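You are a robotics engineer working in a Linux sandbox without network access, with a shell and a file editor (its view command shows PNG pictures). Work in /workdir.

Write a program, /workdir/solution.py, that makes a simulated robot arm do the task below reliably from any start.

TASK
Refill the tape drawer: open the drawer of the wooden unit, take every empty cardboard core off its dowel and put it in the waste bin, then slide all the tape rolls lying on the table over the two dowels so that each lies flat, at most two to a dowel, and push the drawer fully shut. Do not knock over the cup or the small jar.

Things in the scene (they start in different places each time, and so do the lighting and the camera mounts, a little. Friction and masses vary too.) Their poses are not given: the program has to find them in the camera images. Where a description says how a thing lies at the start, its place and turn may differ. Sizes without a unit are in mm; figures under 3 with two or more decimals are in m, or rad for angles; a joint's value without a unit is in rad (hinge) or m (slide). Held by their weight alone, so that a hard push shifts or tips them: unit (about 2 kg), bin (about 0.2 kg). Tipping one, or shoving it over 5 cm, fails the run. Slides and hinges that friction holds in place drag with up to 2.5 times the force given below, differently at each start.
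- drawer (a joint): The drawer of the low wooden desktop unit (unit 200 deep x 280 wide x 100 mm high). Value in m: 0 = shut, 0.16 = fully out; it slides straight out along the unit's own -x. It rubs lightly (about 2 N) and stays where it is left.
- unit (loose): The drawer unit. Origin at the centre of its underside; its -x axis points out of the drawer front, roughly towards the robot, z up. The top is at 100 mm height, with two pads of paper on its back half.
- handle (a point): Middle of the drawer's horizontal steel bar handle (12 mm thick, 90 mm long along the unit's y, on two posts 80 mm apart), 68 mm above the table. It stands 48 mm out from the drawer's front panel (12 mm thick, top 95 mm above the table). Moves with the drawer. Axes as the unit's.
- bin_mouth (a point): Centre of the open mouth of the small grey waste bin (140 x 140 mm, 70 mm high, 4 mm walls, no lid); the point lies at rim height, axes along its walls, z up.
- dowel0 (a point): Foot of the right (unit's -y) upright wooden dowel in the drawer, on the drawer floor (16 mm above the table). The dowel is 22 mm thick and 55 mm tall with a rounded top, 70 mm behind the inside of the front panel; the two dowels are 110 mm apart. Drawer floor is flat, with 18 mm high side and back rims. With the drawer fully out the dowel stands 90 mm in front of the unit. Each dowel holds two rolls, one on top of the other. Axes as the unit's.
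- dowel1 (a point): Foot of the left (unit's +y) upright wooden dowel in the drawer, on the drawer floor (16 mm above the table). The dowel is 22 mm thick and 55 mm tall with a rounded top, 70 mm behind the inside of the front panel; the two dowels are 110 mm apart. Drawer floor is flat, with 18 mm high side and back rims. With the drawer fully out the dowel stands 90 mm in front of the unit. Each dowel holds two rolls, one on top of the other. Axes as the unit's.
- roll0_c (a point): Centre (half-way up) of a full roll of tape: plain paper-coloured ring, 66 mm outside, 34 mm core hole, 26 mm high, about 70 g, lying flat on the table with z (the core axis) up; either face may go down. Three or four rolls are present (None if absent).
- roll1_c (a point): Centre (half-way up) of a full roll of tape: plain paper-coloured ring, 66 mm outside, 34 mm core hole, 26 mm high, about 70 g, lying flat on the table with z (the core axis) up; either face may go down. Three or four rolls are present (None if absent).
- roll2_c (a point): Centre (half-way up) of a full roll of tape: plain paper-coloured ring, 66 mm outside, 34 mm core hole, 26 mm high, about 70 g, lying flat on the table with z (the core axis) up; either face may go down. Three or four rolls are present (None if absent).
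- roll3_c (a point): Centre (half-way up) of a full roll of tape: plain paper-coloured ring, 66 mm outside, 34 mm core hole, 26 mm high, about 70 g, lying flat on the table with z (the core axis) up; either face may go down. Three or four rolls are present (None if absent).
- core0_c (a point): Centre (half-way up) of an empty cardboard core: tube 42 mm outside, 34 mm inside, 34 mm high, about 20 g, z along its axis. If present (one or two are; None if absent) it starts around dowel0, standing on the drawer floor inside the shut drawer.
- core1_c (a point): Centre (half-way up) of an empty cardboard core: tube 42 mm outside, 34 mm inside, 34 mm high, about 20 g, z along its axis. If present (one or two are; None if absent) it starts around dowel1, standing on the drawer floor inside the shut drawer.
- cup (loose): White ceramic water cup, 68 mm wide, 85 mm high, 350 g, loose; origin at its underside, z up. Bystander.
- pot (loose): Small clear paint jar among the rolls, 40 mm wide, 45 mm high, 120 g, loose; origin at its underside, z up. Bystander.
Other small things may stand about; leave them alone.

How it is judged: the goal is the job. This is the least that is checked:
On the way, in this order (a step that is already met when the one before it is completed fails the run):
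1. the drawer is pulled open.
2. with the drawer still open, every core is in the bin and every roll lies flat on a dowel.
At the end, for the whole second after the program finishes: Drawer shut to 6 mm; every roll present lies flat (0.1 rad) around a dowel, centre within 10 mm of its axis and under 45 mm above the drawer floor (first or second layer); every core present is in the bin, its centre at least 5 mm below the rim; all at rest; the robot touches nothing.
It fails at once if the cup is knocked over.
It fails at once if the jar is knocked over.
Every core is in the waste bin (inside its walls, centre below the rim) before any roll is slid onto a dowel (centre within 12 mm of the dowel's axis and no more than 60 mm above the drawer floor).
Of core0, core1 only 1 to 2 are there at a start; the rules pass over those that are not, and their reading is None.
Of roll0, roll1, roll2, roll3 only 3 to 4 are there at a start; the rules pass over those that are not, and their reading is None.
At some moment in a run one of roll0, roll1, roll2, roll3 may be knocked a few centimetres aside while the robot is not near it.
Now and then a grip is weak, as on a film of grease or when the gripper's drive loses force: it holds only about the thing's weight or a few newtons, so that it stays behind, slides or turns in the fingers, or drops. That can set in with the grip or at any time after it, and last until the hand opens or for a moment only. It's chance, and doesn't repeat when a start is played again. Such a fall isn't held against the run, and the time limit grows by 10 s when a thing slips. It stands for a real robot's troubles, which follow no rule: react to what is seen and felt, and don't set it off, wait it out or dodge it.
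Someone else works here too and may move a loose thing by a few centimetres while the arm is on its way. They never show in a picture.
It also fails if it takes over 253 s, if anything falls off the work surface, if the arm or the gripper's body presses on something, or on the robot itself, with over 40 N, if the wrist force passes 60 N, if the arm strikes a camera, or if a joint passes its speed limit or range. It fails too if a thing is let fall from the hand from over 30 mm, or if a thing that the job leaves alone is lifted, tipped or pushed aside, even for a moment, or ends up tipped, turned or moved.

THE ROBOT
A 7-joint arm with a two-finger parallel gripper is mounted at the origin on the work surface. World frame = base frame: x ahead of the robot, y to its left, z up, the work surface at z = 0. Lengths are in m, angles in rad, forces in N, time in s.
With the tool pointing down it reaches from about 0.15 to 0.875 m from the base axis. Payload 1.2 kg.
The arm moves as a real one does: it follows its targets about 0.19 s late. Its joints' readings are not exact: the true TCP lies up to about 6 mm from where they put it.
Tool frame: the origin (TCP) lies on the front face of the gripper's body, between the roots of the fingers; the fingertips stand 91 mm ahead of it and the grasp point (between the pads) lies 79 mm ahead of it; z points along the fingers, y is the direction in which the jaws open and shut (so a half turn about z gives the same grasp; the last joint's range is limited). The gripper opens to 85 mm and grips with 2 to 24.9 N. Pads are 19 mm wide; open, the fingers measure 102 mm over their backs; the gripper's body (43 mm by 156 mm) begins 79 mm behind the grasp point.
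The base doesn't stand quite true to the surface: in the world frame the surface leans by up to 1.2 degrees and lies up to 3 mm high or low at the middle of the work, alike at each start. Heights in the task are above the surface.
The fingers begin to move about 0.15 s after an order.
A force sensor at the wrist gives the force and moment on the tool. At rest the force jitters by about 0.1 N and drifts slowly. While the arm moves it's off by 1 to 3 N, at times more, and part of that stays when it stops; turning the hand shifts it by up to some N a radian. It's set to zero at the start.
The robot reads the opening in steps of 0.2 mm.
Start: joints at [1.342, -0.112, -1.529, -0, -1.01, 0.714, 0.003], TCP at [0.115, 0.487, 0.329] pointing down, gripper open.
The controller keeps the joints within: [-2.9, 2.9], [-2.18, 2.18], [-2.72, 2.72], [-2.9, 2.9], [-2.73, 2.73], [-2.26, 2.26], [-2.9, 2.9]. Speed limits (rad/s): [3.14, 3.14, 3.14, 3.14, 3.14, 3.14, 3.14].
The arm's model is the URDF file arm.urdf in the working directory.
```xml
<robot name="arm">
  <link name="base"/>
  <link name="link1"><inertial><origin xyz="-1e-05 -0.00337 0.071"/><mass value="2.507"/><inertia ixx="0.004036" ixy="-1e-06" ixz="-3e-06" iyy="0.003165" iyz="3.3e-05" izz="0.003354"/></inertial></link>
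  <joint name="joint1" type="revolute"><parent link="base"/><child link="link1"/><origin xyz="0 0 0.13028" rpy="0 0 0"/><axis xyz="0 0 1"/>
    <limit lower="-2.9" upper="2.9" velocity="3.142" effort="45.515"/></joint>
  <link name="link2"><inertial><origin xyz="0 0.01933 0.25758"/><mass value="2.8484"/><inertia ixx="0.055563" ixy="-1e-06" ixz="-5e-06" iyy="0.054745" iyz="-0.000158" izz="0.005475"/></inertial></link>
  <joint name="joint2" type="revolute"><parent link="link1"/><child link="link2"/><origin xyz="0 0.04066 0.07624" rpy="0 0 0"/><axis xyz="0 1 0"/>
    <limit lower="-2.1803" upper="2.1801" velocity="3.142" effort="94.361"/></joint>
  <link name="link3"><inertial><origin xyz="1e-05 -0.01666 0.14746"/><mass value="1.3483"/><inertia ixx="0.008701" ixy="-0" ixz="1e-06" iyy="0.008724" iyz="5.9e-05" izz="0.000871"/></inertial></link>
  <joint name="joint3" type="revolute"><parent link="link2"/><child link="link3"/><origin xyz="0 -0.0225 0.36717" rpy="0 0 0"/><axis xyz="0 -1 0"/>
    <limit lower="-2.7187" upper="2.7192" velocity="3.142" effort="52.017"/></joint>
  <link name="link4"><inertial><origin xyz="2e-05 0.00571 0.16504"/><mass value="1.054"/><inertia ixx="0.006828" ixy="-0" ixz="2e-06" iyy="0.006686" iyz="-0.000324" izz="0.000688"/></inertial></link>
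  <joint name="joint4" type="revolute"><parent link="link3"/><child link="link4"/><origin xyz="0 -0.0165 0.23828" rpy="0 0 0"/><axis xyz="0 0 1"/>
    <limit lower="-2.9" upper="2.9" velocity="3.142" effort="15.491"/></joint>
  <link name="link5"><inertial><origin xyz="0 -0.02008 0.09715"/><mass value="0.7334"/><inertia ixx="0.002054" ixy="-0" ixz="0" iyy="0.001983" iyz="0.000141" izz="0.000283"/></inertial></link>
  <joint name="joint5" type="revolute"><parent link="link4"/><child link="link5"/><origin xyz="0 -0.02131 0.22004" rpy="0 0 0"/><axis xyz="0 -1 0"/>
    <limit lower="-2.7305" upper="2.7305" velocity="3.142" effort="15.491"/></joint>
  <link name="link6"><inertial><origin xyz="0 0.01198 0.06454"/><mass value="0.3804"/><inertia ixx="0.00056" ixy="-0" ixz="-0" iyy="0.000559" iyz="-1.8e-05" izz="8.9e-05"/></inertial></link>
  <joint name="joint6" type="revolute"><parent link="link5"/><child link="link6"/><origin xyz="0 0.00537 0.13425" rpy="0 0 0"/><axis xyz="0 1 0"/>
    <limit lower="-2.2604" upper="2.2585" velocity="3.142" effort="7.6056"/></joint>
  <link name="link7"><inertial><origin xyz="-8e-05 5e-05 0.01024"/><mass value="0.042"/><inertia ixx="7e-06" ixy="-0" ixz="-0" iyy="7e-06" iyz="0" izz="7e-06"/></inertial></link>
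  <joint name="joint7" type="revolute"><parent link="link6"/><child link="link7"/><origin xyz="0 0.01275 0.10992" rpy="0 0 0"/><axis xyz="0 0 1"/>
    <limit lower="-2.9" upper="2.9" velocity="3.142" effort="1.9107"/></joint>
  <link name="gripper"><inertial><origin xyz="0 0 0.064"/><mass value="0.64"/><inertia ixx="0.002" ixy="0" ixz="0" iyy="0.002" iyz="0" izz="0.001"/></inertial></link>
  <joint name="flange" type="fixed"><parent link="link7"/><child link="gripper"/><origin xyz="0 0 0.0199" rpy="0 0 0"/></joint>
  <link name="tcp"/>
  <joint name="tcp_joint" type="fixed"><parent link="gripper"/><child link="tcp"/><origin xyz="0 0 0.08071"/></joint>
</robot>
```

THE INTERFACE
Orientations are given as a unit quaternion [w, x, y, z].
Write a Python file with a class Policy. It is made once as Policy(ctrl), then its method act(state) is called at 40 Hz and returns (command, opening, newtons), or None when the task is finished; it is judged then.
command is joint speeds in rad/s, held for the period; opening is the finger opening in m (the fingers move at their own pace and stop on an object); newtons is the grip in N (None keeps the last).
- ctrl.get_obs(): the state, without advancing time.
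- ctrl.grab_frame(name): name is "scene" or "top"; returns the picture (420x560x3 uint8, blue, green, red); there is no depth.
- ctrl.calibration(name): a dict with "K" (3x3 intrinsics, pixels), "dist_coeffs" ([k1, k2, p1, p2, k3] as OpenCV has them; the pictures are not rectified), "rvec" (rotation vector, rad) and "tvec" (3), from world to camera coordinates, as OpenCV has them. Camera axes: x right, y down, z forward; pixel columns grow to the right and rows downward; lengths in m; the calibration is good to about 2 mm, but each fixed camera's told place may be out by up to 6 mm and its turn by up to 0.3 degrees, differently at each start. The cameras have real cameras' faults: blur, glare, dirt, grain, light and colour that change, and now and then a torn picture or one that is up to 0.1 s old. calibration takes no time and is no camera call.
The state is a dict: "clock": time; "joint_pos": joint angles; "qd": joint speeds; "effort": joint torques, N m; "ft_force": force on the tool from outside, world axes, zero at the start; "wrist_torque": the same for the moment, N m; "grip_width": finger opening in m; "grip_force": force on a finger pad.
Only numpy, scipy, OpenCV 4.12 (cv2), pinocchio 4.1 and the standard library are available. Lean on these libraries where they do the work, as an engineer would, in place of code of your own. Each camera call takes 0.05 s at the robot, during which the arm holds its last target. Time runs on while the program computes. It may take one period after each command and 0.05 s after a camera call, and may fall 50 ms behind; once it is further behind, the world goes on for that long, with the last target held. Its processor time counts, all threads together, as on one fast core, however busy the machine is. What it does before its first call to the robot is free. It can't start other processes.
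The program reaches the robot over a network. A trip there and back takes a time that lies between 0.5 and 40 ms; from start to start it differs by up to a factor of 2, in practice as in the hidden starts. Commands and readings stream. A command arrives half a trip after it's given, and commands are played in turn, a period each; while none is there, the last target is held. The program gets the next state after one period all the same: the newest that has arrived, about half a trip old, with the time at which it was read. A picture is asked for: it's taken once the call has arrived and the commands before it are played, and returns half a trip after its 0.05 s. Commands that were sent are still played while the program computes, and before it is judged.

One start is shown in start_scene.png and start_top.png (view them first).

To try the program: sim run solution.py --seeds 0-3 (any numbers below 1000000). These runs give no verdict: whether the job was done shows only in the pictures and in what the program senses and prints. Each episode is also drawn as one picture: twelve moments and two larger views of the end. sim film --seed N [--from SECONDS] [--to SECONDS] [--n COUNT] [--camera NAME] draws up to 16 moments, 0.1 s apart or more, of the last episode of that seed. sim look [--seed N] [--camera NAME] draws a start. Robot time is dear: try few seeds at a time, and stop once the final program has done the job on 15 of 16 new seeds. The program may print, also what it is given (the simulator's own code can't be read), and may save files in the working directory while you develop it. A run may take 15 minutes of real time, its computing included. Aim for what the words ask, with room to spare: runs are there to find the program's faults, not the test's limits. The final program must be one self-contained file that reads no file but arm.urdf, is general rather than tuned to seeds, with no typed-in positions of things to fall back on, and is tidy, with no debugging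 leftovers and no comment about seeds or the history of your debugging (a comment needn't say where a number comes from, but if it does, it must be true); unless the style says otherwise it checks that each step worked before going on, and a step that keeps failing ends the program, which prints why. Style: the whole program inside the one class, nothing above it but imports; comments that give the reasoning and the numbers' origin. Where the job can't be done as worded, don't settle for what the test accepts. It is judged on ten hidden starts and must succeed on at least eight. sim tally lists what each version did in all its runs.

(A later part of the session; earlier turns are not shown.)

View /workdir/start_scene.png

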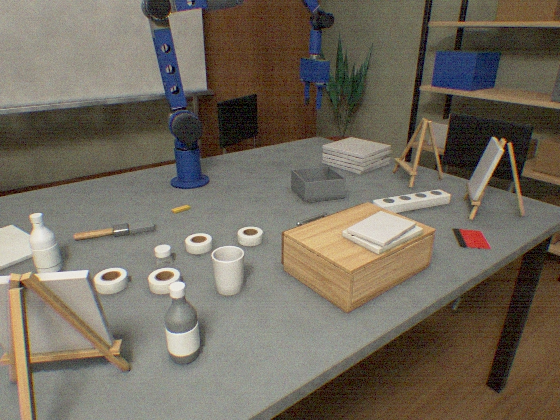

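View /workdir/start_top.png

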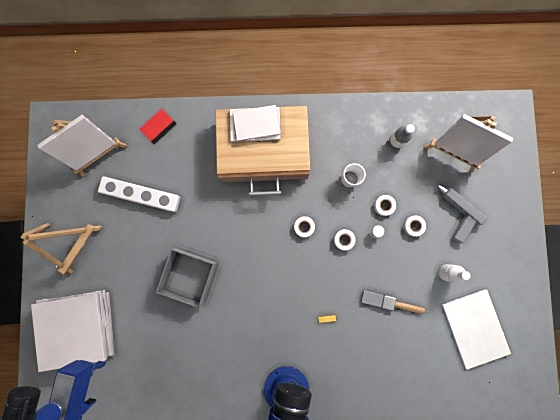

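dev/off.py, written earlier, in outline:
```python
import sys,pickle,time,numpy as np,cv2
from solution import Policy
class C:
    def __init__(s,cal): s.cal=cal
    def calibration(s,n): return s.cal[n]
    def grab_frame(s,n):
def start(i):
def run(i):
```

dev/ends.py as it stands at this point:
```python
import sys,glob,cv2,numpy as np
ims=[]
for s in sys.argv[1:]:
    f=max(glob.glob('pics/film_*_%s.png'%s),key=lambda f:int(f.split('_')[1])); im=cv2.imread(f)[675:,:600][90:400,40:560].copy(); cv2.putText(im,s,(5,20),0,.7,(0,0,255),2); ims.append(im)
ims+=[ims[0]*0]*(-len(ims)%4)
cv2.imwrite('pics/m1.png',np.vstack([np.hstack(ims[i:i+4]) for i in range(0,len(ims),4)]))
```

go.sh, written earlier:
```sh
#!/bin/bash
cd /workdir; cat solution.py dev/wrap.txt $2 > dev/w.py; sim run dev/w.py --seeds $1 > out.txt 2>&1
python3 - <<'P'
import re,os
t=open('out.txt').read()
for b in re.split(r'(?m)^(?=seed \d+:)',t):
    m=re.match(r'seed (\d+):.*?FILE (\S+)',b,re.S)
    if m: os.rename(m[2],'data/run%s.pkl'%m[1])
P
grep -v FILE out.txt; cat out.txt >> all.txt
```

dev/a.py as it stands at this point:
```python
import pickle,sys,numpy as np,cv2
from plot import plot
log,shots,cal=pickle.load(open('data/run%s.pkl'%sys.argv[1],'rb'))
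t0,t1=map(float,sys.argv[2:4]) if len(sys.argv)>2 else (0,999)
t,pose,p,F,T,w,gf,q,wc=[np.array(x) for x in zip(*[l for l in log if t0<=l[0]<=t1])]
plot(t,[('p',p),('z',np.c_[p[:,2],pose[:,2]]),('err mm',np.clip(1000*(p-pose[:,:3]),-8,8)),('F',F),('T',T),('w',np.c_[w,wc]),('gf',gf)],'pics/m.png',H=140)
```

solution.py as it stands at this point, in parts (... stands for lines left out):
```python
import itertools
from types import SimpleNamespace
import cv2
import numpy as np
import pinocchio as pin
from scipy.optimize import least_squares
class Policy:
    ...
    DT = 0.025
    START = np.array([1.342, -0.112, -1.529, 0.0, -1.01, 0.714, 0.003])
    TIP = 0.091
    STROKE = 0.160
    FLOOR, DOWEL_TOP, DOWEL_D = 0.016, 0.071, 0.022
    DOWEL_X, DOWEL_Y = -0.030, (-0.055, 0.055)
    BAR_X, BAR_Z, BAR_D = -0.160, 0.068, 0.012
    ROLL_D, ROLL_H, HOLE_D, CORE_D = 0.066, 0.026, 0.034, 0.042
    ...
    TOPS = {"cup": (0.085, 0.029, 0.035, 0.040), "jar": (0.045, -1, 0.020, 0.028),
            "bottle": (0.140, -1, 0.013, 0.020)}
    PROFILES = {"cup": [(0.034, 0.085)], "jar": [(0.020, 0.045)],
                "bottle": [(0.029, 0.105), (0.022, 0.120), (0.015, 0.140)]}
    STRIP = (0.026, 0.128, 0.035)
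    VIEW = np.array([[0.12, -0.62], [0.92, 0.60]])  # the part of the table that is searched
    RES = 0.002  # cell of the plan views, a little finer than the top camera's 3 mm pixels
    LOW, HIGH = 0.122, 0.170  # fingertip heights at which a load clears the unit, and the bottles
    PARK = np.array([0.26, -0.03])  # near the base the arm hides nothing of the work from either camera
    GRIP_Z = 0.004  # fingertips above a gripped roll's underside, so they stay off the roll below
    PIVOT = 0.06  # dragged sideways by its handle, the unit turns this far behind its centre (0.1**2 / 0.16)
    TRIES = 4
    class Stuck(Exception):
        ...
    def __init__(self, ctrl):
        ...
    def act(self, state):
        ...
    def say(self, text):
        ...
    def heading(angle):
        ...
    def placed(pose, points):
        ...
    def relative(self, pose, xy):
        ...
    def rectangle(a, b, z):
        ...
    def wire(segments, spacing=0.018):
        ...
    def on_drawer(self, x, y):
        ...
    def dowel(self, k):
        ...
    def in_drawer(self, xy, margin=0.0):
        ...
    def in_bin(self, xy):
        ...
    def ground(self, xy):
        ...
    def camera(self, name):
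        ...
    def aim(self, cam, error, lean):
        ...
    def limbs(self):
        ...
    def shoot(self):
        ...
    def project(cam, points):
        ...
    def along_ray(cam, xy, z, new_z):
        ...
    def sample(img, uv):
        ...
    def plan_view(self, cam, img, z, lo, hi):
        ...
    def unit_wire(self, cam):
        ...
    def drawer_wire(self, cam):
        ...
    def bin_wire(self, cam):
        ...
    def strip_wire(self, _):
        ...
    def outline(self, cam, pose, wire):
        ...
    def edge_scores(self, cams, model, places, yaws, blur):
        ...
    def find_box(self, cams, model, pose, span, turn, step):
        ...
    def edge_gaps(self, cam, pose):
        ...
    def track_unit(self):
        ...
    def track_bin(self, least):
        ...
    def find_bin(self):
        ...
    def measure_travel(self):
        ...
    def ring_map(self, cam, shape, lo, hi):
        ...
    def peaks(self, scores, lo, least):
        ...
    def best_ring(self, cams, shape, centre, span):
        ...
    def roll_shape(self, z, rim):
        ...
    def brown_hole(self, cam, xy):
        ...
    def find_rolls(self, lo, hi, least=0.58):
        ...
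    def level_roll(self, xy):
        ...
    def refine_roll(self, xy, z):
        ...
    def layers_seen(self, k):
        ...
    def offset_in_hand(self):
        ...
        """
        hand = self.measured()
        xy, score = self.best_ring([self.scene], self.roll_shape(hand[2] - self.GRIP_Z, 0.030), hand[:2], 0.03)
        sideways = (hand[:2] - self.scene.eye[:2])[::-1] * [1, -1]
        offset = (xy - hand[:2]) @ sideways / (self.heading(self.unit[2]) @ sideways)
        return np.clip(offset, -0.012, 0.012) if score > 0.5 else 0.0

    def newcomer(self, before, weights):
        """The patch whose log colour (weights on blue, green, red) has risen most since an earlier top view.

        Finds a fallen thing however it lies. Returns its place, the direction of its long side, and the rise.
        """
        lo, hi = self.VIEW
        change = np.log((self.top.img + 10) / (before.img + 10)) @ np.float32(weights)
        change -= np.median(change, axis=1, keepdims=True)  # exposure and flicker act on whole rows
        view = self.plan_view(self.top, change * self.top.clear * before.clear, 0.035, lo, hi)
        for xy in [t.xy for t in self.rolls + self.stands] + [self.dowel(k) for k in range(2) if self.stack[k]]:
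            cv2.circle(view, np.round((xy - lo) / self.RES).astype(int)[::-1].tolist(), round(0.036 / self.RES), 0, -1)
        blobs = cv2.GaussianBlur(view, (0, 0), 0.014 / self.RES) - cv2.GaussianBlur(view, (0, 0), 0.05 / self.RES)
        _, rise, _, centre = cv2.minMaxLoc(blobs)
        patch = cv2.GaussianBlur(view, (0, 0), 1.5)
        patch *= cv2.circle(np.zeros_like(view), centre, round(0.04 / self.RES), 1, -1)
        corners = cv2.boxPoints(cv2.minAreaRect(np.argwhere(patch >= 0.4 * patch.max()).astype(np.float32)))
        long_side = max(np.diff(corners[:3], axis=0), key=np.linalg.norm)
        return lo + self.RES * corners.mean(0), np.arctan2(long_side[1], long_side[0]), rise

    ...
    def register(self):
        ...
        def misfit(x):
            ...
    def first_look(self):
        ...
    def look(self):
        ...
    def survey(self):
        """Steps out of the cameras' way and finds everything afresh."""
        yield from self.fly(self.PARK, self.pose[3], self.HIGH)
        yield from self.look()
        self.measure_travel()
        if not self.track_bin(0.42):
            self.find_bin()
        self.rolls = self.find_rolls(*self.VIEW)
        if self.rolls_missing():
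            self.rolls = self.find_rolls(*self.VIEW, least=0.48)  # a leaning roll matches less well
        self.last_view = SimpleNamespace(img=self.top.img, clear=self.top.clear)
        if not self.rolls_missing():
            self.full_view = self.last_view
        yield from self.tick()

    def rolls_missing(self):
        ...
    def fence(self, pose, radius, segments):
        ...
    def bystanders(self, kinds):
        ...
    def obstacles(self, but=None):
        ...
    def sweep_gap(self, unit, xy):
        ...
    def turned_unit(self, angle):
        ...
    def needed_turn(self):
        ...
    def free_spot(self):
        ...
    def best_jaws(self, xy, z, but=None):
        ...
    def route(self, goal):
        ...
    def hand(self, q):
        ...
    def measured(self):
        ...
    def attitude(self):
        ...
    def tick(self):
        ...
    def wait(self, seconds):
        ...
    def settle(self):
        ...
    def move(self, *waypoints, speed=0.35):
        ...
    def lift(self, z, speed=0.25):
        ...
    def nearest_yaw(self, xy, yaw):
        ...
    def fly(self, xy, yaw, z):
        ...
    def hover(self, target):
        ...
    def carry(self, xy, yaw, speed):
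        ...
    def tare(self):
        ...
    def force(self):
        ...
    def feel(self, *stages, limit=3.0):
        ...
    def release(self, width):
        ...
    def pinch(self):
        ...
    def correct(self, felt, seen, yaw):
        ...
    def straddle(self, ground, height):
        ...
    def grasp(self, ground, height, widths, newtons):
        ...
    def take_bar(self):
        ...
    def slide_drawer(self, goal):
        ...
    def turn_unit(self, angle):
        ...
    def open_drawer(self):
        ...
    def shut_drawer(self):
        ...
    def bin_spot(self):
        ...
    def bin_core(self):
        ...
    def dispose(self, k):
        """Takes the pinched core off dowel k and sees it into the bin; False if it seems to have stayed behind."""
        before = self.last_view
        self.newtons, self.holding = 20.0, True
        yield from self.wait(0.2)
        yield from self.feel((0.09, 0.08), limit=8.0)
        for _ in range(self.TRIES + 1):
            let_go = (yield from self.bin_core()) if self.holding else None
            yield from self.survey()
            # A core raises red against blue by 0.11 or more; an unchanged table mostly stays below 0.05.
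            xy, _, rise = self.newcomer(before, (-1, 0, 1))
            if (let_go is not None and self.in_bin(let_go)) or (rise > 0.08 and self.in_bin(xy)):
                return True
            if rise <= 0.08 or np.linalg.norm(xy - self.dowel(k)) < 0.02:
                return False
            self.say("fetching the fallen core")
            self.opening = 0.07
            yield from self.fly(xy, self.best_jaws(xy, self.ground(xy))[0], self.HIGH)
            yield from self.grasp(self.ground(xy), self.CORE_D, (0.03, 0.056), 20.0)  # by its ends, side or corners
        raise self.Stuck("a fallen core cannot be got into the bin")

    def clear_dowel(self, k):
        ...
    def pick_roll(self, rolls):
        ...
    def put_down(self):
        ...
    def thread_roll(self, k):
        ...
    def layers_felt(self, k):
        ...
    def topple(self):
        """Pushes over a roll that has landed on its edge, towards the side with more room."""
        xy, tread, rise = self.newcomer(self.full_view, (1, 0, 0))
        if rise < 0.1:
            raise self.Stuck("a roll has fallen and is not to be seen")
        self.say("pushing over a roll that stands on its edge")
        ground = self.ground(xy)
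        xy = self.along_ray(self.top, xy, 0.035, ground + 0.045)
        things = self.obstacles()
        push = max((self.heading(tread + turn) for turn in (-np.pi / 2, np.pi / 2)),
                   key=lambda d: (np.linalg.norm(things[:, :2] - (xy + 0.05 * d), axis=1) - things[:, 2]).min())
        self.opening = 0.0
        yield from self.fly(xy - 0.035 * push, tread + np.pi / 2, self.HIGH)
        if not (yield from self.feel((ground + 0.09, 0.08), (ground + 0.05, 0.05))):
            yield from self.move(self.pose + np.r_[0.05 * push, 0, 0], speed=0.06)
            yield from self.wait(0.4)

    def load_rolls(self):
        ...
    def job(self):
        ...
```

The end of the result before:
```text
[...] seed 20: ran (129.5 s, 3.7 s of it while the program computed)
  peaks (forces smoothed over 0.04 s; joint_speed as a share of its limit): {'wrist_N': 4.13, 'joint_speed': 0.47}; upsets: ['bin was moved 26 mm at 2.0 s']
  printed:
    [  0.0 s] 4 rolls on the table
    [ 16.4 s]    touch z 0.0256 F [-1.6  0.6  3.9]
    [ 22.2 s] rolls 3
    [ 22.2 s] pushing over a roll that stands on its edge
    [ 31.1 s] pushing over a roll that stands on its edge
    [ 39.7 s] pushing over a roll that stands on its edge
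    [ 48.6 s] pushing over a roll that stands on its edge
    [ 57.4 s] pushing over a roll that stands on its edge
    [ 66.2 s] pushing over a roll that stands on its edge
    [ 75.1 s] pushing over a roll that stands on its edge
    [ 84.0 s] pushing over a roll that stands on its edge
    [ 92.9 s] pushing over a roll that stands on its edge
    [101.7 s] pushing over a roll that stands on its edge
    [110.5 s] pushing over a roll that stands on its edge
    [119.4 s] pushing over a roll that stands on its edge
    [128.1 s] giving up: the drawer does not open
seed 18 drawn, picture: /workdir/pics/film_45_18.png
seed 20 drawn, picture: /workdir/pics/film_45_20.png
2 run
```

```bash
cd /workdir; sim film --seed 20 --from 15 --to 32 --n 16
```

View /workdir/pics/film_45_20.png

```text
picture: /workdir/pics/part_1_20.png
```

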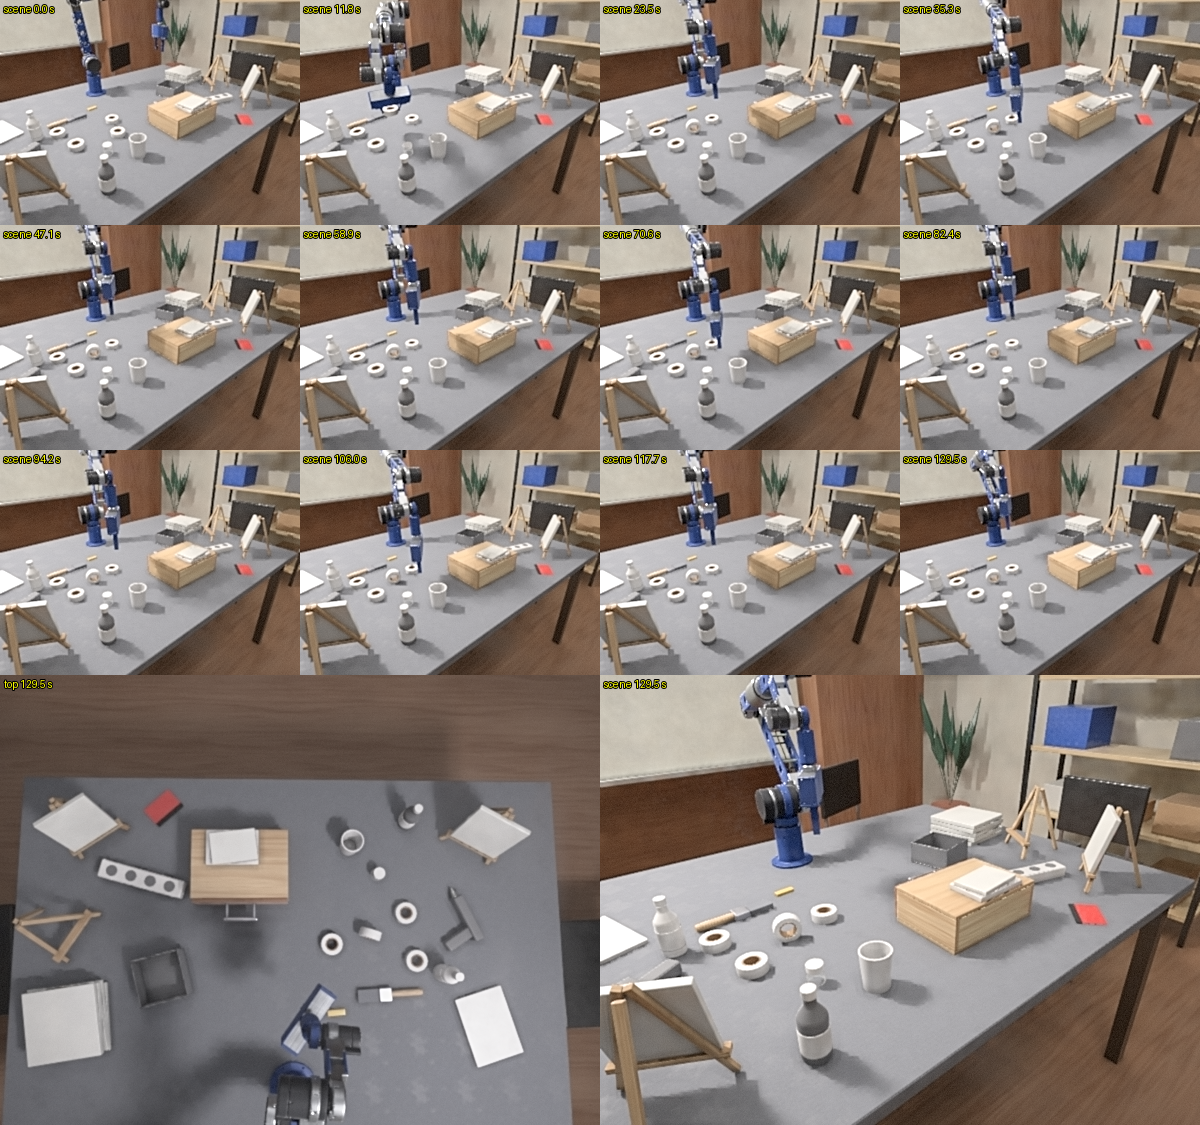

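```bash
cd /workdir; python3 - <<'E'
exec(open('dev/ed.py').read())
sub('''        change = np.log((self.top.img + 10) / (before.img + 10)) @ np.float32(weights)
        change -= np.median(change, axis=1, keepdims=True)  # exposure and flicker act on whole rows
''','''        now, then = (np.log(view.img + 10) @ np.float32(weights) for view in (self.top, before))
        change = now - then - np.median(now - then, axis=1, keepdims=True)  # exposure and flicker act on whole rows
        # It must also stand out from its surroundings, which a place that something has left does not.
        change = np.minimum(change, now - cv2.GaussianBlur(now, (0, 0), 20))
''')
save()
E
cat > dev/n2.py <<'E'
from off import *
ims=[]
for i in (20,18,2,6,7,8,1,3,9,11,12,21,5):
    p,log,shots=run(i); prev=p.last_view if i in (18,20) else None; out=[]; n=0
    for s in shots[1:]:
        p.state=s['st']; m=p.measured()
        if np.linalg.norm(m[:2]-p.PARK)>.03: continue
        goto(p,s); p.measure_travel(); p.track_bin(.42); p.rolls=p.find_rolls(*p.VIEW)
        if i in (18,20):
            a=p.newcomer(prev,(1,0,0)); print(i,a,[(r.xy,[round(v[1],2) for v in r.views]) for r in p.rolls],len(p.find_rolls(*p.VIEW,least=.48)))
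            im=cv2.resize(p.top.img.astype('uint8'),None,fx=3,fy=3); P=[(3*p.project(p.top,np.r_[a[0]+k*p.heading(a[1]),.035])+1).astype(int).tolist() for k in (-.03,.03)]; cv2.line(im,*P,(0,0,255),2); ims.append(im[300:900,700:1400]); break
        if p.travel<.1 or sum(p.stack): continue
        if prev is None: prev=p.last_view=SimpleNamespace(img=p.top.img,clear=p.top.clear) if 0 else __import__('types').SimpleNamespace(img=p.top.img,clear=p.top.clear); continue
        a=p.newcomer(prev,(-1,0,1)); out.append('%s %.2f%s'%(a[0],a[2],'B' if p.in_bin(a[0]) else ''))
        if p.in_bin(a[0]): prev=None; prev=__import__('types').SimpleNamespace(img=p.top.img,clear=p.top.clear)
    print(i,*out)
cv2.imwrite('pics/m.png',np.hstack(ims))
E
python3 dev/n2.py
```

View /workdir/pics/m.png

```text
20 (array([ 0.72, -0.6 ]), np.float32(0.0), 0.2267015129327774) [(array([ 0.367, -0.38 ]), [0.95, 0.95]), (array([ 0.419, -0.121]), [0.95, 0.95]), (array([ 0.513, -0.351]), [0.97, 0.95])] 3
20
18 (array([ 0.52, -0.01]), np.float32(1.5707964), 0.12810450792312622) [(array([ 0.47 , -0.097]), [0.95, 0.89]), (array([ 0.563, -0.438]), [0.95, 0.93]), (array([ 0.332, -0.57 ]), [0.48, 0.95])] 3
18
2 [0.442 0.356] 0.41 [0.357 0.439] 0.41B [0.835 0.371] 0.13
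6 [0.542 0.176] 0.23 [0.349 0.348] 0.35B [0.843 0.381] 0.17
7 [0.52  0.561] 0.34 [0.519 0.564] 0.33 [0.519 0.564] 0.33 [0.519 0.564] 0.33
8 [0.855 0.377] 0.21 [0.408 0.371] 0.42B [0.874 0.366] 0.19
1 [0.445 0.412] 0.22B [0.847 0.071] 0.08
3 [0.472 0.418] 0.33B [ 0.806 -0.046] 0.09
9 [0.456 0.418] 0.18B [ 0.84  -0.434] 0.07
11 [0.846 0.386] 0.23
12 [0.442 0.311] 0.31B
21 [0.364 0.371] 0.27B [0.314 0.379] 0.30B [0.847 0.402] 0.09
5 [0.363 0.341] 0.13B
```

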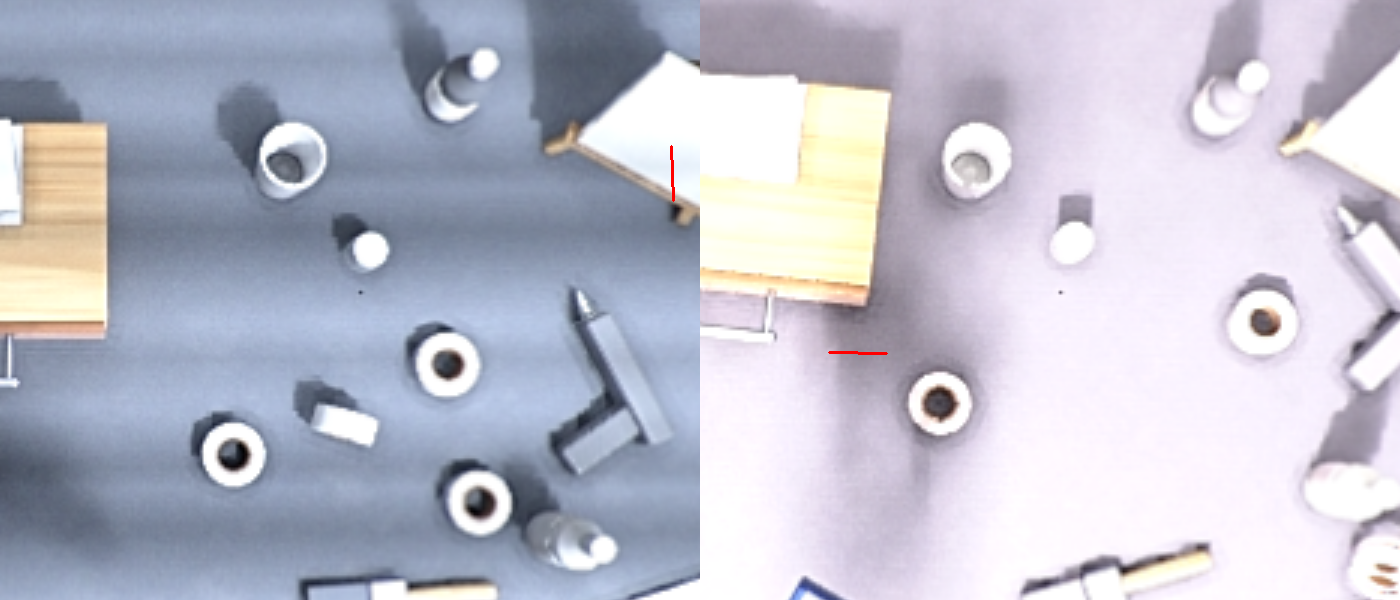

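```bash
cd /workdir; python3 - <<'E'
exec(open('dev/ed.py').read())
sub("change = np.minimum(change, now - cv2.GaussianBlur(now, (0, 0), 20))","change = np.maximum(np.minimum(change, now - cv2.GaussianBlur(now, (0, 0), 20)), 0)")
save()
E
python3 dev/n2.py
```

View /workdir/pics/m.png

```text
20 (array([ 0.72, -0.6 ]), np.float32(0.0), 0.14157697558403015) [(array([ 0.367, -0.38 ]), [0.95, 0.95]), (array([ 0.419, -0.121]), [0.95, 0.95]), (array([ 0.513, -0.351]), [0.97, 0.95])] 3
20
18 (array([ 0.28 , -0.069]), np.float32(1.5182133), 0.06362715363502502) [(array([ 0.47 , -0.097]), [0.95, 0.89]), (array([ 0.563, -0.438]), [0.95, 0.93]), (array([ 0.332, -0.57 ]), [0.48, 0.95])] 3
18
2 [0.442 0.356] 0.37 [0.357 0.439] 0.38B [0.358 0.441] 0.03B
6 [0.542 0.176] 0.18 [0.349 0.348] 0.33B [0.825 0.372] 0.02
7 [0.52  0.561] 0.30 [0.52  0.564] 0.30 [0.52  0.564] 0.29 [0.52  0.564] 0.29
8 [0.613 0.109] 0.15 [0.408 0.371] 0.40B [0.721 0.009] 0.02
1 [0.446 0.412] 0.20B [0.693 0.021] 0.01
3 [0.472 0.418] 0.30B [ 0.616 -0.086] 0.02
9 [0.456 0.418] 0.16B [0.647 0.284] 0.04
11 [0.847 0.386] 0.15
12 [0.442 0.311] 0.27B
21 [0.364 0.371] 0.26B [0.314 0.379] 0.27B [ 0.643 -0.049] 0.01
5 [0.363 0.341] 0.11B
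```

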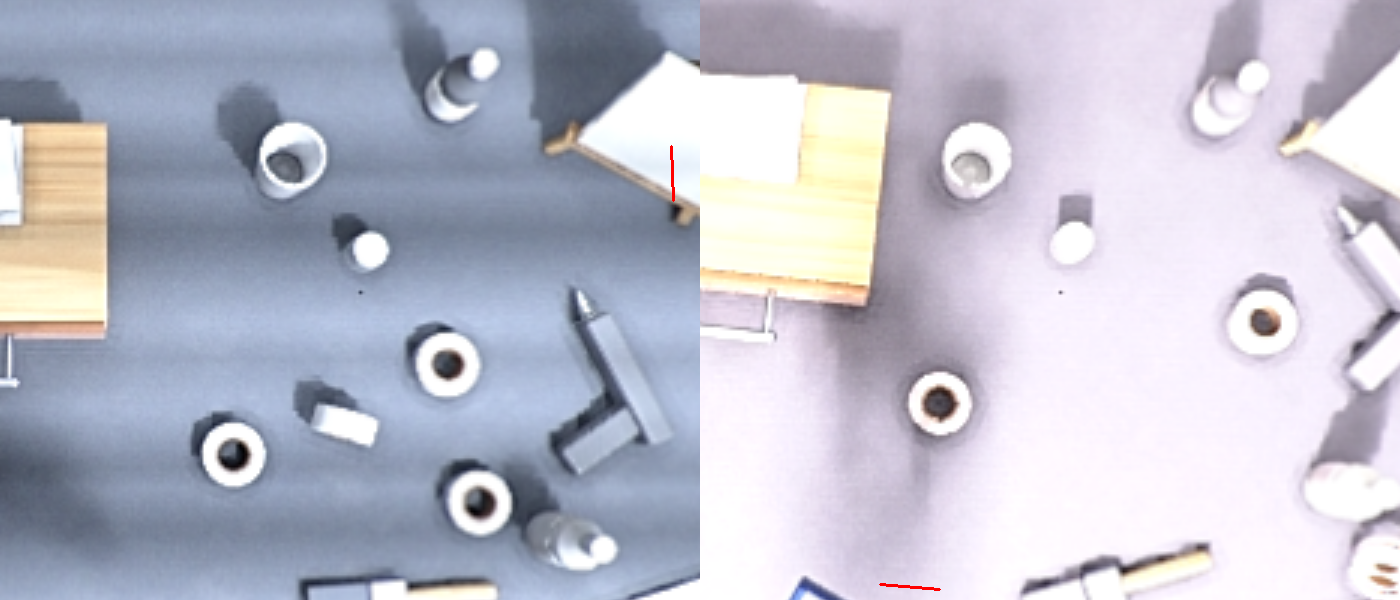

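```bash
cd /workdir; python3 - <<'E'
exec(open('dev/ed.py').read())
sub('''        view = self.plan_view(self.top, change * self.top.clear * before.clear, 0.035, lo, hi)
''','''        usable = self.top.clear * before.clear * (before.img[..., 0] < 245)  # burnt-out white follows no exposure
        view = self.plan_view(self.top, change * usable, 0.035, lo, hi)
        view[np.hypot(*(np.indices(view.shape) * self.RES + lo[:, None, None])) > 0.8] = 0  # out of easy reach
''')
sub("# A core raises red against blue by 0.11 or more; an unchanged table mostly stays below 0.05.","# A core raises red against blue by 0.1 to 0.4; an unchanged table stays below 0.05.")
sub("if rise < 0.1:","if rise < 0.08:")
sub("self.rolls_missing():\n                yield from self.topple()","self.rolls_missing():\n                yield from self.topple()")
save()
E
python3 dev/n2.py; dev/go.sh 20 dev/p_edge.txt
```

```text
20 (array([0.162, 0.128]), np.float32(1.3734007), 0.11116684228181839) [(array([ 0.367, -0.38 ]), [0.95, 0.95]), (array([ 0.419, -0.121]), [0.95, 0.95]), (array([ 0.513, -0.351]), [0.97, 0.95])] 3
20
18 (array([ 0.28 , -0.069]), np.float32(1.5182133), 0.06459751725196838) [(array([ 0.47 , -0.097]), [0.95, 0.89]), (array([ 0.563, -0.438]), [0.95, 0.93]), (array([ 0.332, -0.57 ]), [0.48, 0.95])] 3
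18
2 [0.442 0.356] 0.37 [0.357 0.439] 0.38B [0.358 0.441] 0.03B
6 [0.542 0.176] 0.18 [0.349 0.348] 0.33B [0.562 0.24 ] 0.02
7 [0.52  0.561] 0.30 [0.52  0.564] 0.30 [0.52  0.564] 0.29 [0.52  0.564] 0.29
8 [0.613 0.109] 0.15 [0.408 0.371] 0.40B [0.721 0.009] 0.02
1 [0.446 0.412] 0.20B [0.694 0.021] 0.01
3 [0.472 0.418] 0.30B [ 0.616 -0.086] 0.02
9 [0.642 0.047] 0.02 [0.664 0.05 ] 0.03
11 [0.267 0.291] 0.10B
12 [0.442 0.311] 0.27B
21 [0.364 0.371] 0.26B [0.314 0.379] 0.27B [ 0.643 -0.049] 0.01
5 [ 0.297 -0.287] 0.03
seed 20: ran (47.58 s, 1.2 s of it while the program computed)
  peaks (forces smoothed over 0.04 s; joint_speed as a share of its limit): {'wrist_N': 5.98, 'joint_speed': 0.36}; upsets: ['bin was moved 26 mm at 1.9 s']
  printed:
    [  0.0 s] 4 rolls on the table
    [ 16.2 s]    touch z 0.0256 F [-1.6  0.9  3.5]
    [ 22.0 s] rolls 3
    [ 22.0 s] pushing over a roll that stands on its edge
    [ 40.9 s]    slide True drag [3.7 0.3 3.6] max 5.7
    [ 46.3 s]   offset [5.4 0.  0. ] unit [0.6533 0.153  0.0036]
    [ 46.3 s] the drawer is 158 mm open
    [ 46.3 s] giving up: test over, rolls 4
seed 20 drawn, picture: /workdir/pics/film_46_20.png
1 run
```

```bash
cd /workdir; python3 - <<'E'
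exec(open('dev/ed.py').read())
rep("    def newcomer","        change = now - then",'''    def newcomer(self, before, white):
        """The patch that has turned most white (a roll) or brown (a core) since an earlier top view.

        Finds a fallen thing however it lies. Returns its place, the direction of its long side, and the rise
        in log blue, or in log red over blue.
        """
        lo, hi = self.VIEW
        weights = np.float32([1, 0, 0] if white else [-1, 0, 1])
        now, then = (np.log(view.img + 10) @ weights for view in (self.top, before))
''')
sub('''        usable = self.top.clear * before.clear * (before.img[..., 0] < 245)  # burnt-out white follows no exposure
        view = self.plan_view(self.top, change * usable, 0.035, lo, hi)
''','''        if white:
            change *= before.img[..., 0] < 245  # what was burnt out cannot have got whiter
        view = self.plan_view(self.top, change * self.top.clear * before.clear, 0.035, lo, hi)
''')
sub("self.newcomer(before, (-1, 0, 1))","self.newcomer(before, white=False)")
sub("self.newcomer(self.full_view, (1, 0, 0))","self.newcomer(self.full_view, white=True)")
save()
E
dev/go.sh 13,103,123,130; dev/go.sh 2,7 dev/p_drop.txt; python3 dev/ends.py 13 103 123 130 2 7
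```

View /workdir/pics/m1.png

```text
seed 13: ran (154.87 s, 2.04 s of it while the program computed)
  peaks (forces smoothed over 0.04 s; joint_speed as a share of its limit): {'wrist_N': 8.15, 'joint_speed': 0.57}; upsets: ['bin was moved 32 mm at 1.9 s', 'roll0 knocked at 45.0 s']
  printed:
    [  0.0 s] 4 rolls on the table
    [  8.2 s] turning the unit by 0.08 rad, so that its drawer clears what is in the way
    [ 23.8 s]    slide True drag [4.  0.2 2.8] max 6.2
    [ 29.3 s]   offset [4.1 0.1 0. ] unit [0.761  0.1878 0.0359]
    [ 29.3 s] the drawer is 158 mm open
    [ 38.1 s]   offset [ 4.2 -4.1  0. ] unit [0.7611 0.1878 0.0234]
    [ 56.3 s] the core from dowel 1 is in the bin
    [ 64.0 s]   offset [ 4.1 -2.9  0. ] unit [0.7614 0.1879 0.0272]
    [ 70.2 s]    grasp [ 0.67   -0.2287  0.17    0.0698] room 0.110
    [ 80.3 s]    in hand 5.3
    [ 83.3 s]    touch z 0.0186 F [-0.1  0.4  4. ]
    [ 83.6 s] a roll is on dowel 1
    [ 89.3 s]    grasp [ 0.5045 -0.1408  0.17    3.0718] room 0.081
    [ 98.3 s]    in hand -2.7
    [101.2 s]    touch z 0.0196 F [-0.6  0.2  5.1]
    [101.5 s] a roll is on dowel 0
    [107.1 s]    grasp [ 0.5094 -0.3848  0.17    0.1396] room 0.072
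    [117.7 s]    in hand 6.5
    [120.4 s]    touch z 0.0435 F [-0.8  0.3  4.1]
    [120.7 s] a roll is on dowel 1
    [126.2 s]    grasp [0.4968 0.008  0.17   3.0718] room 0.014
    [134.8 s]    in hand -0.3
    [137.1 s]    touch z 0.0453 F [-1.1 -0.1  4.5]
    [137.4 s] a roll is on dowel 0
    [149.8 s]    slide True drag [-4.2 -0.3  3.4] max 6.5
    [153.5 s] the drawer is shut
    [153.5 s]    travel -0.6 unit [0.7629 0.1876 0.0193]
    [153.5 s] done: 1 in the bin, 4 on the dowels
seed 103: ran (170.79 s, 2.61 s of it while the program computed)
  peaks (forces smoothed over 0.04 s; joint_speed as a share of its limit): {'wrist_N': 9.48, 'joint_speed': 0.45}; upsets: ['bin was moved 18 mm at 2.4 s', 'roll2 knocked at 33.7 s']
  printed:
    [  0.0 s] 4 rolls on the table
    [  0.0 s] moving a roll out of the drawer's way
    [  4.3 s]    grasp [ 0.4785 -0.0015  0.17    1.1868] room 0.040
    [ 15.2 s]    touch z 0.0029 F [-0.4 -0.6  6.4]
    [ 19.1 s] moving a roll out of the drawer's way
    [ 21.3 s]    grasp [ 0.5049 -0.1163  0.17    2.5831] room 0.065
    [ 31.6 s]    touch z 0.0060 F [0.  0.3 3.4]
    [ 44.4 s]    slide True drag [2.4 0.3 2. ] max 5.0
    [ 49.6 s]   offset [4.9 0.4 0. ] unit [0.7381 0.0322 0.074 ]
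    [ 49.6 s] the drawer is 157 mm open
    [ 68.8 s] the core from dowel 0 is in the bin
    [ 77.5 s]   offset [ 5.2 -3.1  0. ] unit [0.7381 0.0323 0.0743]
    [ 85.4 s]   offset [ 5.1 -2.5  0. ] unit [0.7381 0.0323 0.0738]
    [ 90.4 s]    grasp [ 0.3299 -0.1457  0.17    1.6057] room 0.076
    [ 99.2 s]    in hand 1.1
    [102.1 s]    touch z 0.0204 F [-0.2 -0.4  4.3]
    [102.4 s] a roll is on dowel 1
    [107.6 s]    grasp [ 0.4007 -0.2902  0.17    0.4887] room 0.074
    [116.2 s]    in hand 7.3
    [119.2 s]    touch z 0.0207 F [-0.3  0.4  4.3]
    [119.5 s] a roll is on dowel 0
    [125.1 s]    grasp [0.6175 0.2382 0.17   0.7679] room 0.043
    [133.6 s]    in hand -0.6
    [136.1 s]    touch z 0.0453 F [-0.7  0.   4.5]
    [136.4 s] a roll is on dowel 1
    [141.7 s]    grasp [ 0.6089 -0.2146  0.17    2.0944] room 0.040
    [150.2 s]    in hand 1.1
    [152.6 s]    touch z 0.0471 F [-0.8 -0.3  4.9]
    [152.9 s] a roll is on dowel 0
    [165.9 s]    slide True drag [-2.3 -0.1  2.4] max 5.0
    [169.3 s] the drawer is shut
    [169.3 s]    travel -1.7 unit [0.7385 0.0324 0.0734]
    [169.3 s] done: 1 in the bin, 4 on the dowels
seed 123: ran (186.76 s, 2.75 s of it while the program computed)
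  peaks (forces smoothed over 0.04 s; joint_speed as a share of its limit): {'wrist_N': 8.65, 'joint_speed': 0.52}; upsets: ['bin was moved 18 mm at 2.6 s', 'roll3 knocked at 50.0 s']
  printed:
    [  0.0 s] 4 rolls on the table
    [  0.0 s] moving a roll out of the drawer's way
    [  4.8 s]    grasp [ 0.4932 -0.0286  0.17    1.1868] room 0.031
    [ 14.7 s]    touch z 0.0057 F [-0.3  0.3  3.3]
    [ 17.8 s] moving a roll out of the drawer's way
    [ 19.9 s]    grasp [ 0.5338 -0.1197  0.17    2.234 ] room 0.042
    [ 29.5 s]    touch z 0.0073 F [-0.3  0.3  9.8]
    [ 43.3 s]    slide True drag [3.2 0.1 2.9] max 4.4
    [ 48.7 s]   offset [ 6.5 -0.4  0. ] unit [ 0.7376  0.0021 -0.0582]
    [ 48.7 s] the drawer is 159 mm open
    [ 67.1 s] the core from dowel 0 is in the bin
    [ 75.9 s]   offset [ 6.1 -6.9  0. ] unit [ 0.7375  0.0021 -0.0587]
    [ 94.1 s] the core from dowel 1 is in the bin
    [101.4 s]   offset [ 6.1 -6.3  0. ] unit [ 0.7377  0.0022 -0.0593]
    [106.8 s]    grasp [ 0.4237 -0.2762  0.17    2.0944] room 0.068
    [115.9 s]    in hand 0.1
    [118.8 s]    touch z 0.0205 F [-0.3 -0.3  4.4]
    [119.0 s] a roll is on dowel 1
    [124.5 s]    grasp [ 0.5604 -0.3727  0.17    2.7227] room 0.058
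    [134.4 s]    in hand 1.1
    [137.1 s]    touch z 0.0214 F [-0.8  0.   5.2]
    [137.3 s] a roll is on dowel 0
    [141.9 s]    grasp [ 0.3828 -0.1009  0.17    2.0944] room 0.038
    [150.5 s]    in hand 1.7
    [152.9 s]    touch z 0.0464 F [-0.6 -0.2  4.2]
    [153.2 s] a roll is on dowel 1
    [158.3 s]    grasp [ 0.5088 -0.2031  0.17    2.7227] room 0.036
    [166.7 s]    in hand 0.1
    [168.7 s]    touch z 0.0471 F [-0.4  0.3  4.5]
    [169.0 s] a roll is on dowel 0
    [182.0 s]    slide True drag [-3.7  0.3  3.2] max 7.5
    [185.3 s] the drawer is shut
    [185.3 s]    travel -0.6 unit [ 0.739   0.002  -0.0597]
    [185.3 s] done: 2 in the bin, 4 on the dowels
seed 130: ran (154.46 s, 1.98 s of it while the program computed)
  peaks (forces smoothed over 0.04 s; joint_speed as a share of its limit): {'wrist_N': 8.94, 'joint_speed': 0.46}; upsets: ['bin was moved 34 mm at 1.7 s', 'roll0 knocked at 39.5 s']
  printed:
    [  0.0 s] 3 rolls on the table
    [  0.0 s] moving a roll out of the drawer's way
    [  3.9 s]    grasp [ 0.4783 -0.0076  0.17    1.8151] room 0.020
    [ 14.1 s]    touch z 0.0059 F [-0.1  0.1  3.8]
    [ 27.3 s]    slide True drag [2.2 0.  1.8] max 4.5
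    [ 32.5 s]   offset [ 6.5 -0.1  0. ] unit [ 0.6861  0.0411 -0.0143]
    [ 32.5 s] the drawer is 158 mm open
    [ 51.6 s] the core from dowel 0 is in the bin
    [ 59.3 s]   offset [ 6.4 -4.3  0. ] unit [ 0.6859  0.0412 -0.0167]
    [ 77.7 s] the core from dowel 1 is in the bin
    [ 84.8 s]   offset [ 6.4 -3.2  0. ] unit [ 0.686   0.0412 -0.0157]
    [ 90.2 s]    grasp [ 0.2593 -0.0713  0.17    2.8623] room 0.075
    [ 99.2 s]    in hand -0.6
    [101.6 s]    touch z 0.0203 F [-0.4 -0.4  4.3]
    [101.9 s] a roll is on dowel 1
    [107.3 s]    grasp [ 0.5283 -0.3416  0.17    0.    ] room 0.069
    [116.1 s]    in hand 9.9
    [119.1 s]    touch z 0.0205 F [0.  0.3 4.1]
    [119.4 s] a roll is on dowel 0
    [124.6 s]    grasp [ 0.6615 -0.2648  0.17    2.8623] room 0.039
    [134.2 s]    in hand -2.6
    [137.1 s]    touch z 0.0439 F [-0.1  0.1  4.8]
    [137.4 s] a roll is on dowel 1
    [149.7 s]    slide True drag [-2.1 -0.3  1.8] max 5.6
    [153.0 s] the drawer is shut
    [153.0 s]    travel -0.0 unit [ 0.6863  0.0411 -0.0191]
    [153.0 s] done: 2 in the bin, 3 on the dowels
seed 13 drawn, picture: /workdir/pics/film_50_13.png
seed 103 drawn, picture: /workdir/pics/film_50_103.png
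seed 123 drawn, picture: /workdir/pics/film_50_123.png
seed 130 drawn, picture: /workdir/pics/film_50_130.png
4 run
seed 2: ran (156.52 s, 2.05 s of it while the program computed)
  peaks (forces smoothed over 0.04 s; joint_speed as a share of its limit): {'wrist_N': 8.36, 'joint_speed': 0.65}; upsets: ['bin was moved 19 mm at 36.9 s', 'roll3 knocked at 49.6 s']
  printed:
    [  0.0 s] 4 rolls on the table
    [ 12.6 s]    slide True drag [ 2.6 -0.1  2. ] max 4.0
    [ 17.8 s]   offset [ 4.  -0.3  0. ] unit [ 0.6536  0.0896 -0.0835]
    [ 17.8 s] the drawer is 158 mm open
    [ 26.4 s]   offset [ 3.5 -5.4  0. ] unit [ 0.6535  0.0896 -0.0958]
    [ 33.0 s] WILL DROP core at 36.1
    [ 37.0 s] the load has slipped out of the hand
    [ 40.9 s] fetching the fallen core
    [ 42.5 s]    grasp [0.4416 0.3452 0.17   3.4208] room 0.014
    [ 58.5 s] the core from dowel 1 is in the bin
    [ 65.4 s]   offset [ 3.6 -4.4  0. ] unit [ 0.6534  0.0895 -0.0963]
    [ 71.0 s]    grasp [ 0.3418 -0.3466  0.17    2.8623] room 0.063
    [ 81.0 s]    in hand -6.2
    [ 84.0 s]    touch z 0.0192 F [-0.5 -0.1  4.6]
    [ 84.3 s] a roll is on dowel 1
    [ 89.4 s]    grasp [ 0.4642 -0.1018  0.17    0.1396] room 0.028
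    [ 94.1 s] WILL DROP roll at 97.6
    [ 98.0 s]    in hand 0.0
    [ 98.7 s] the load has slipped out of the hand
    [ 99.3 s]    touch z 0.0714 F [-0.1  0.   7.3]
    [106.3 s]    touch z 0.0417 F [-0.6  0.2  5.8]
    [106.3 s] felt 1 on dowel 0
    [111.3 s]    grasp [ 0.5659 -0.2347  0.17    2.9322] room 0.027
    [121.0 s]    in hand -2.6
    [123.5 s]    touch z 0.0452 F [-0.5  0.2  5. ]
    [123.8 s] a roll is on dowel 1
    [128.7 s]    grasp [ 0.546  -0.1578  0.17    1.3265] room 0.038
    [137.1 s]    in hand 2.1
    [139.6 s]    touch z 0.0457 F [-0.4  0.2  4.7]
    [139.9 s] a roll is on dowel 0
    [151.9 s]    slide True drag [-2.7  0.1  2. ] max 5.6
    [155.1 s] the drawer is shut
    [155.1 s]    travel 0.4 unit [ 0.6547  0.0894 -0.0964]
    [155.1 s] done: 1 in the bin, 4 on the dowels
seed 7: ran (174.77 s, 2.52 s of it while the program computed)
  peaks (forces smoothed over 0.04 s; joint_speed as a share of its limit): {'wrist_N': 8.03, 'joint_speed': 0.48}; upsets: ['roll1 knocked at 28.1 s']
  printed:
    [  0.0 s] 4 rolls on the table
    [ 11.8 s]    slide True drag [1.9 0.  1.4] max 3.9
    [ 17.3 s]   offset [ 6.4 -0.3  0. ] unit [ 0.7496  0.1061 -0.0529]
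    [ 17.3 s] the drawer is 158 mm open
    [ 25.6 s]   offset [ 6.4 -1.7  0. ] unit [ 0.7497  0.1062 -0.0533]
    [ 32.2 s] WILL DROP core at 35.2
    [ 36.2 s] the load has slipped out of the hand
    [ 40.0 s] fetching the fallen core
    [ 41.4 s]    grasp [0.5264 0.1884 0.17   1.885 ] room 0.002
    [ 44.5 s]    touch z 0.0156 F [-0.5  0.5  5.7]
    [ 47.3 s] missed the grasp
    [ 50.4 s] fetching the fallen core
    [ 51.8 s]    grasp [0.5319 0.1896 0.17   0.9774] room 0.002
    [ 55.4 s]    touch z 0.0147 F [0.1 0.1 3.9]
    [ 68.5 s] the core from dowel 1 is in the bin
    [ 76.0 s]   offset [ 6.4 -1.1  0. ] unit [ 0.7497  0.1062 -0.0538]
    [ 81.6 s]    grasp [ 0.4229 -0.2523  0.17    1.6755] room 0.069
    [ 91.1 s]    in hand 0.6
    [ 93.8 s]    touch z 0.0198 F [ 0.  -0.3  4.3]
    [ 94.1 s] a roll is on dowel 1
    [ 99.5 s]    grasp [ 0.5437 -0.211   0.17    1.3963] room 0.036
    [104.0 s] WILL DROP roll at 106.4
    [105.0 s] the load has slipped out of the hand
    [110.2 s]    grasp [ 0.5438 -0.2052  0.17    2.0944] room 0.036
    [119.1 s]    in hand 0.6
    [121.7 s]    touch z 0.0206 F [-0.4 -0.   5. ]
    [122.0 s] a roll is on dowel 0
    [127.1 s]    grasp [ 0.5564 -0.0908  0.17    1.885 ] room 0.047
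    [135.8 s]    in hand 1.4
    [138.2 s]    touch z 0.0454 F [-0.3  0.   4.4]
    [138.5 s] a roll is on dowel 1
    [143.9 s]    grasp [ 0.4237 -0.4023  0.17    2.234 ] room 0.011
    [154.1 s]    in hand -1.4
    [157.0 s]    touch z 0.0464 F [-0.6  0.4  4.5]
    [157.3 s] a roll is on dowel 0
    [169.7 s]    slide True drag [-1.9 -0.1  1.5] max 5.7
    [173.3 s] the drawer is shut
    [173.3 s]    travel -0.8 unit [ 0.7506  0.106  -0.0538]
    [173.3 s] done: 1 in the bin, 4 on the dowels
seed 2 drawn, picture: /workdir/pics/film_52_2.png
seed 7 drawn, picture: /workdir/pics/film_52_7.png
2 run
```

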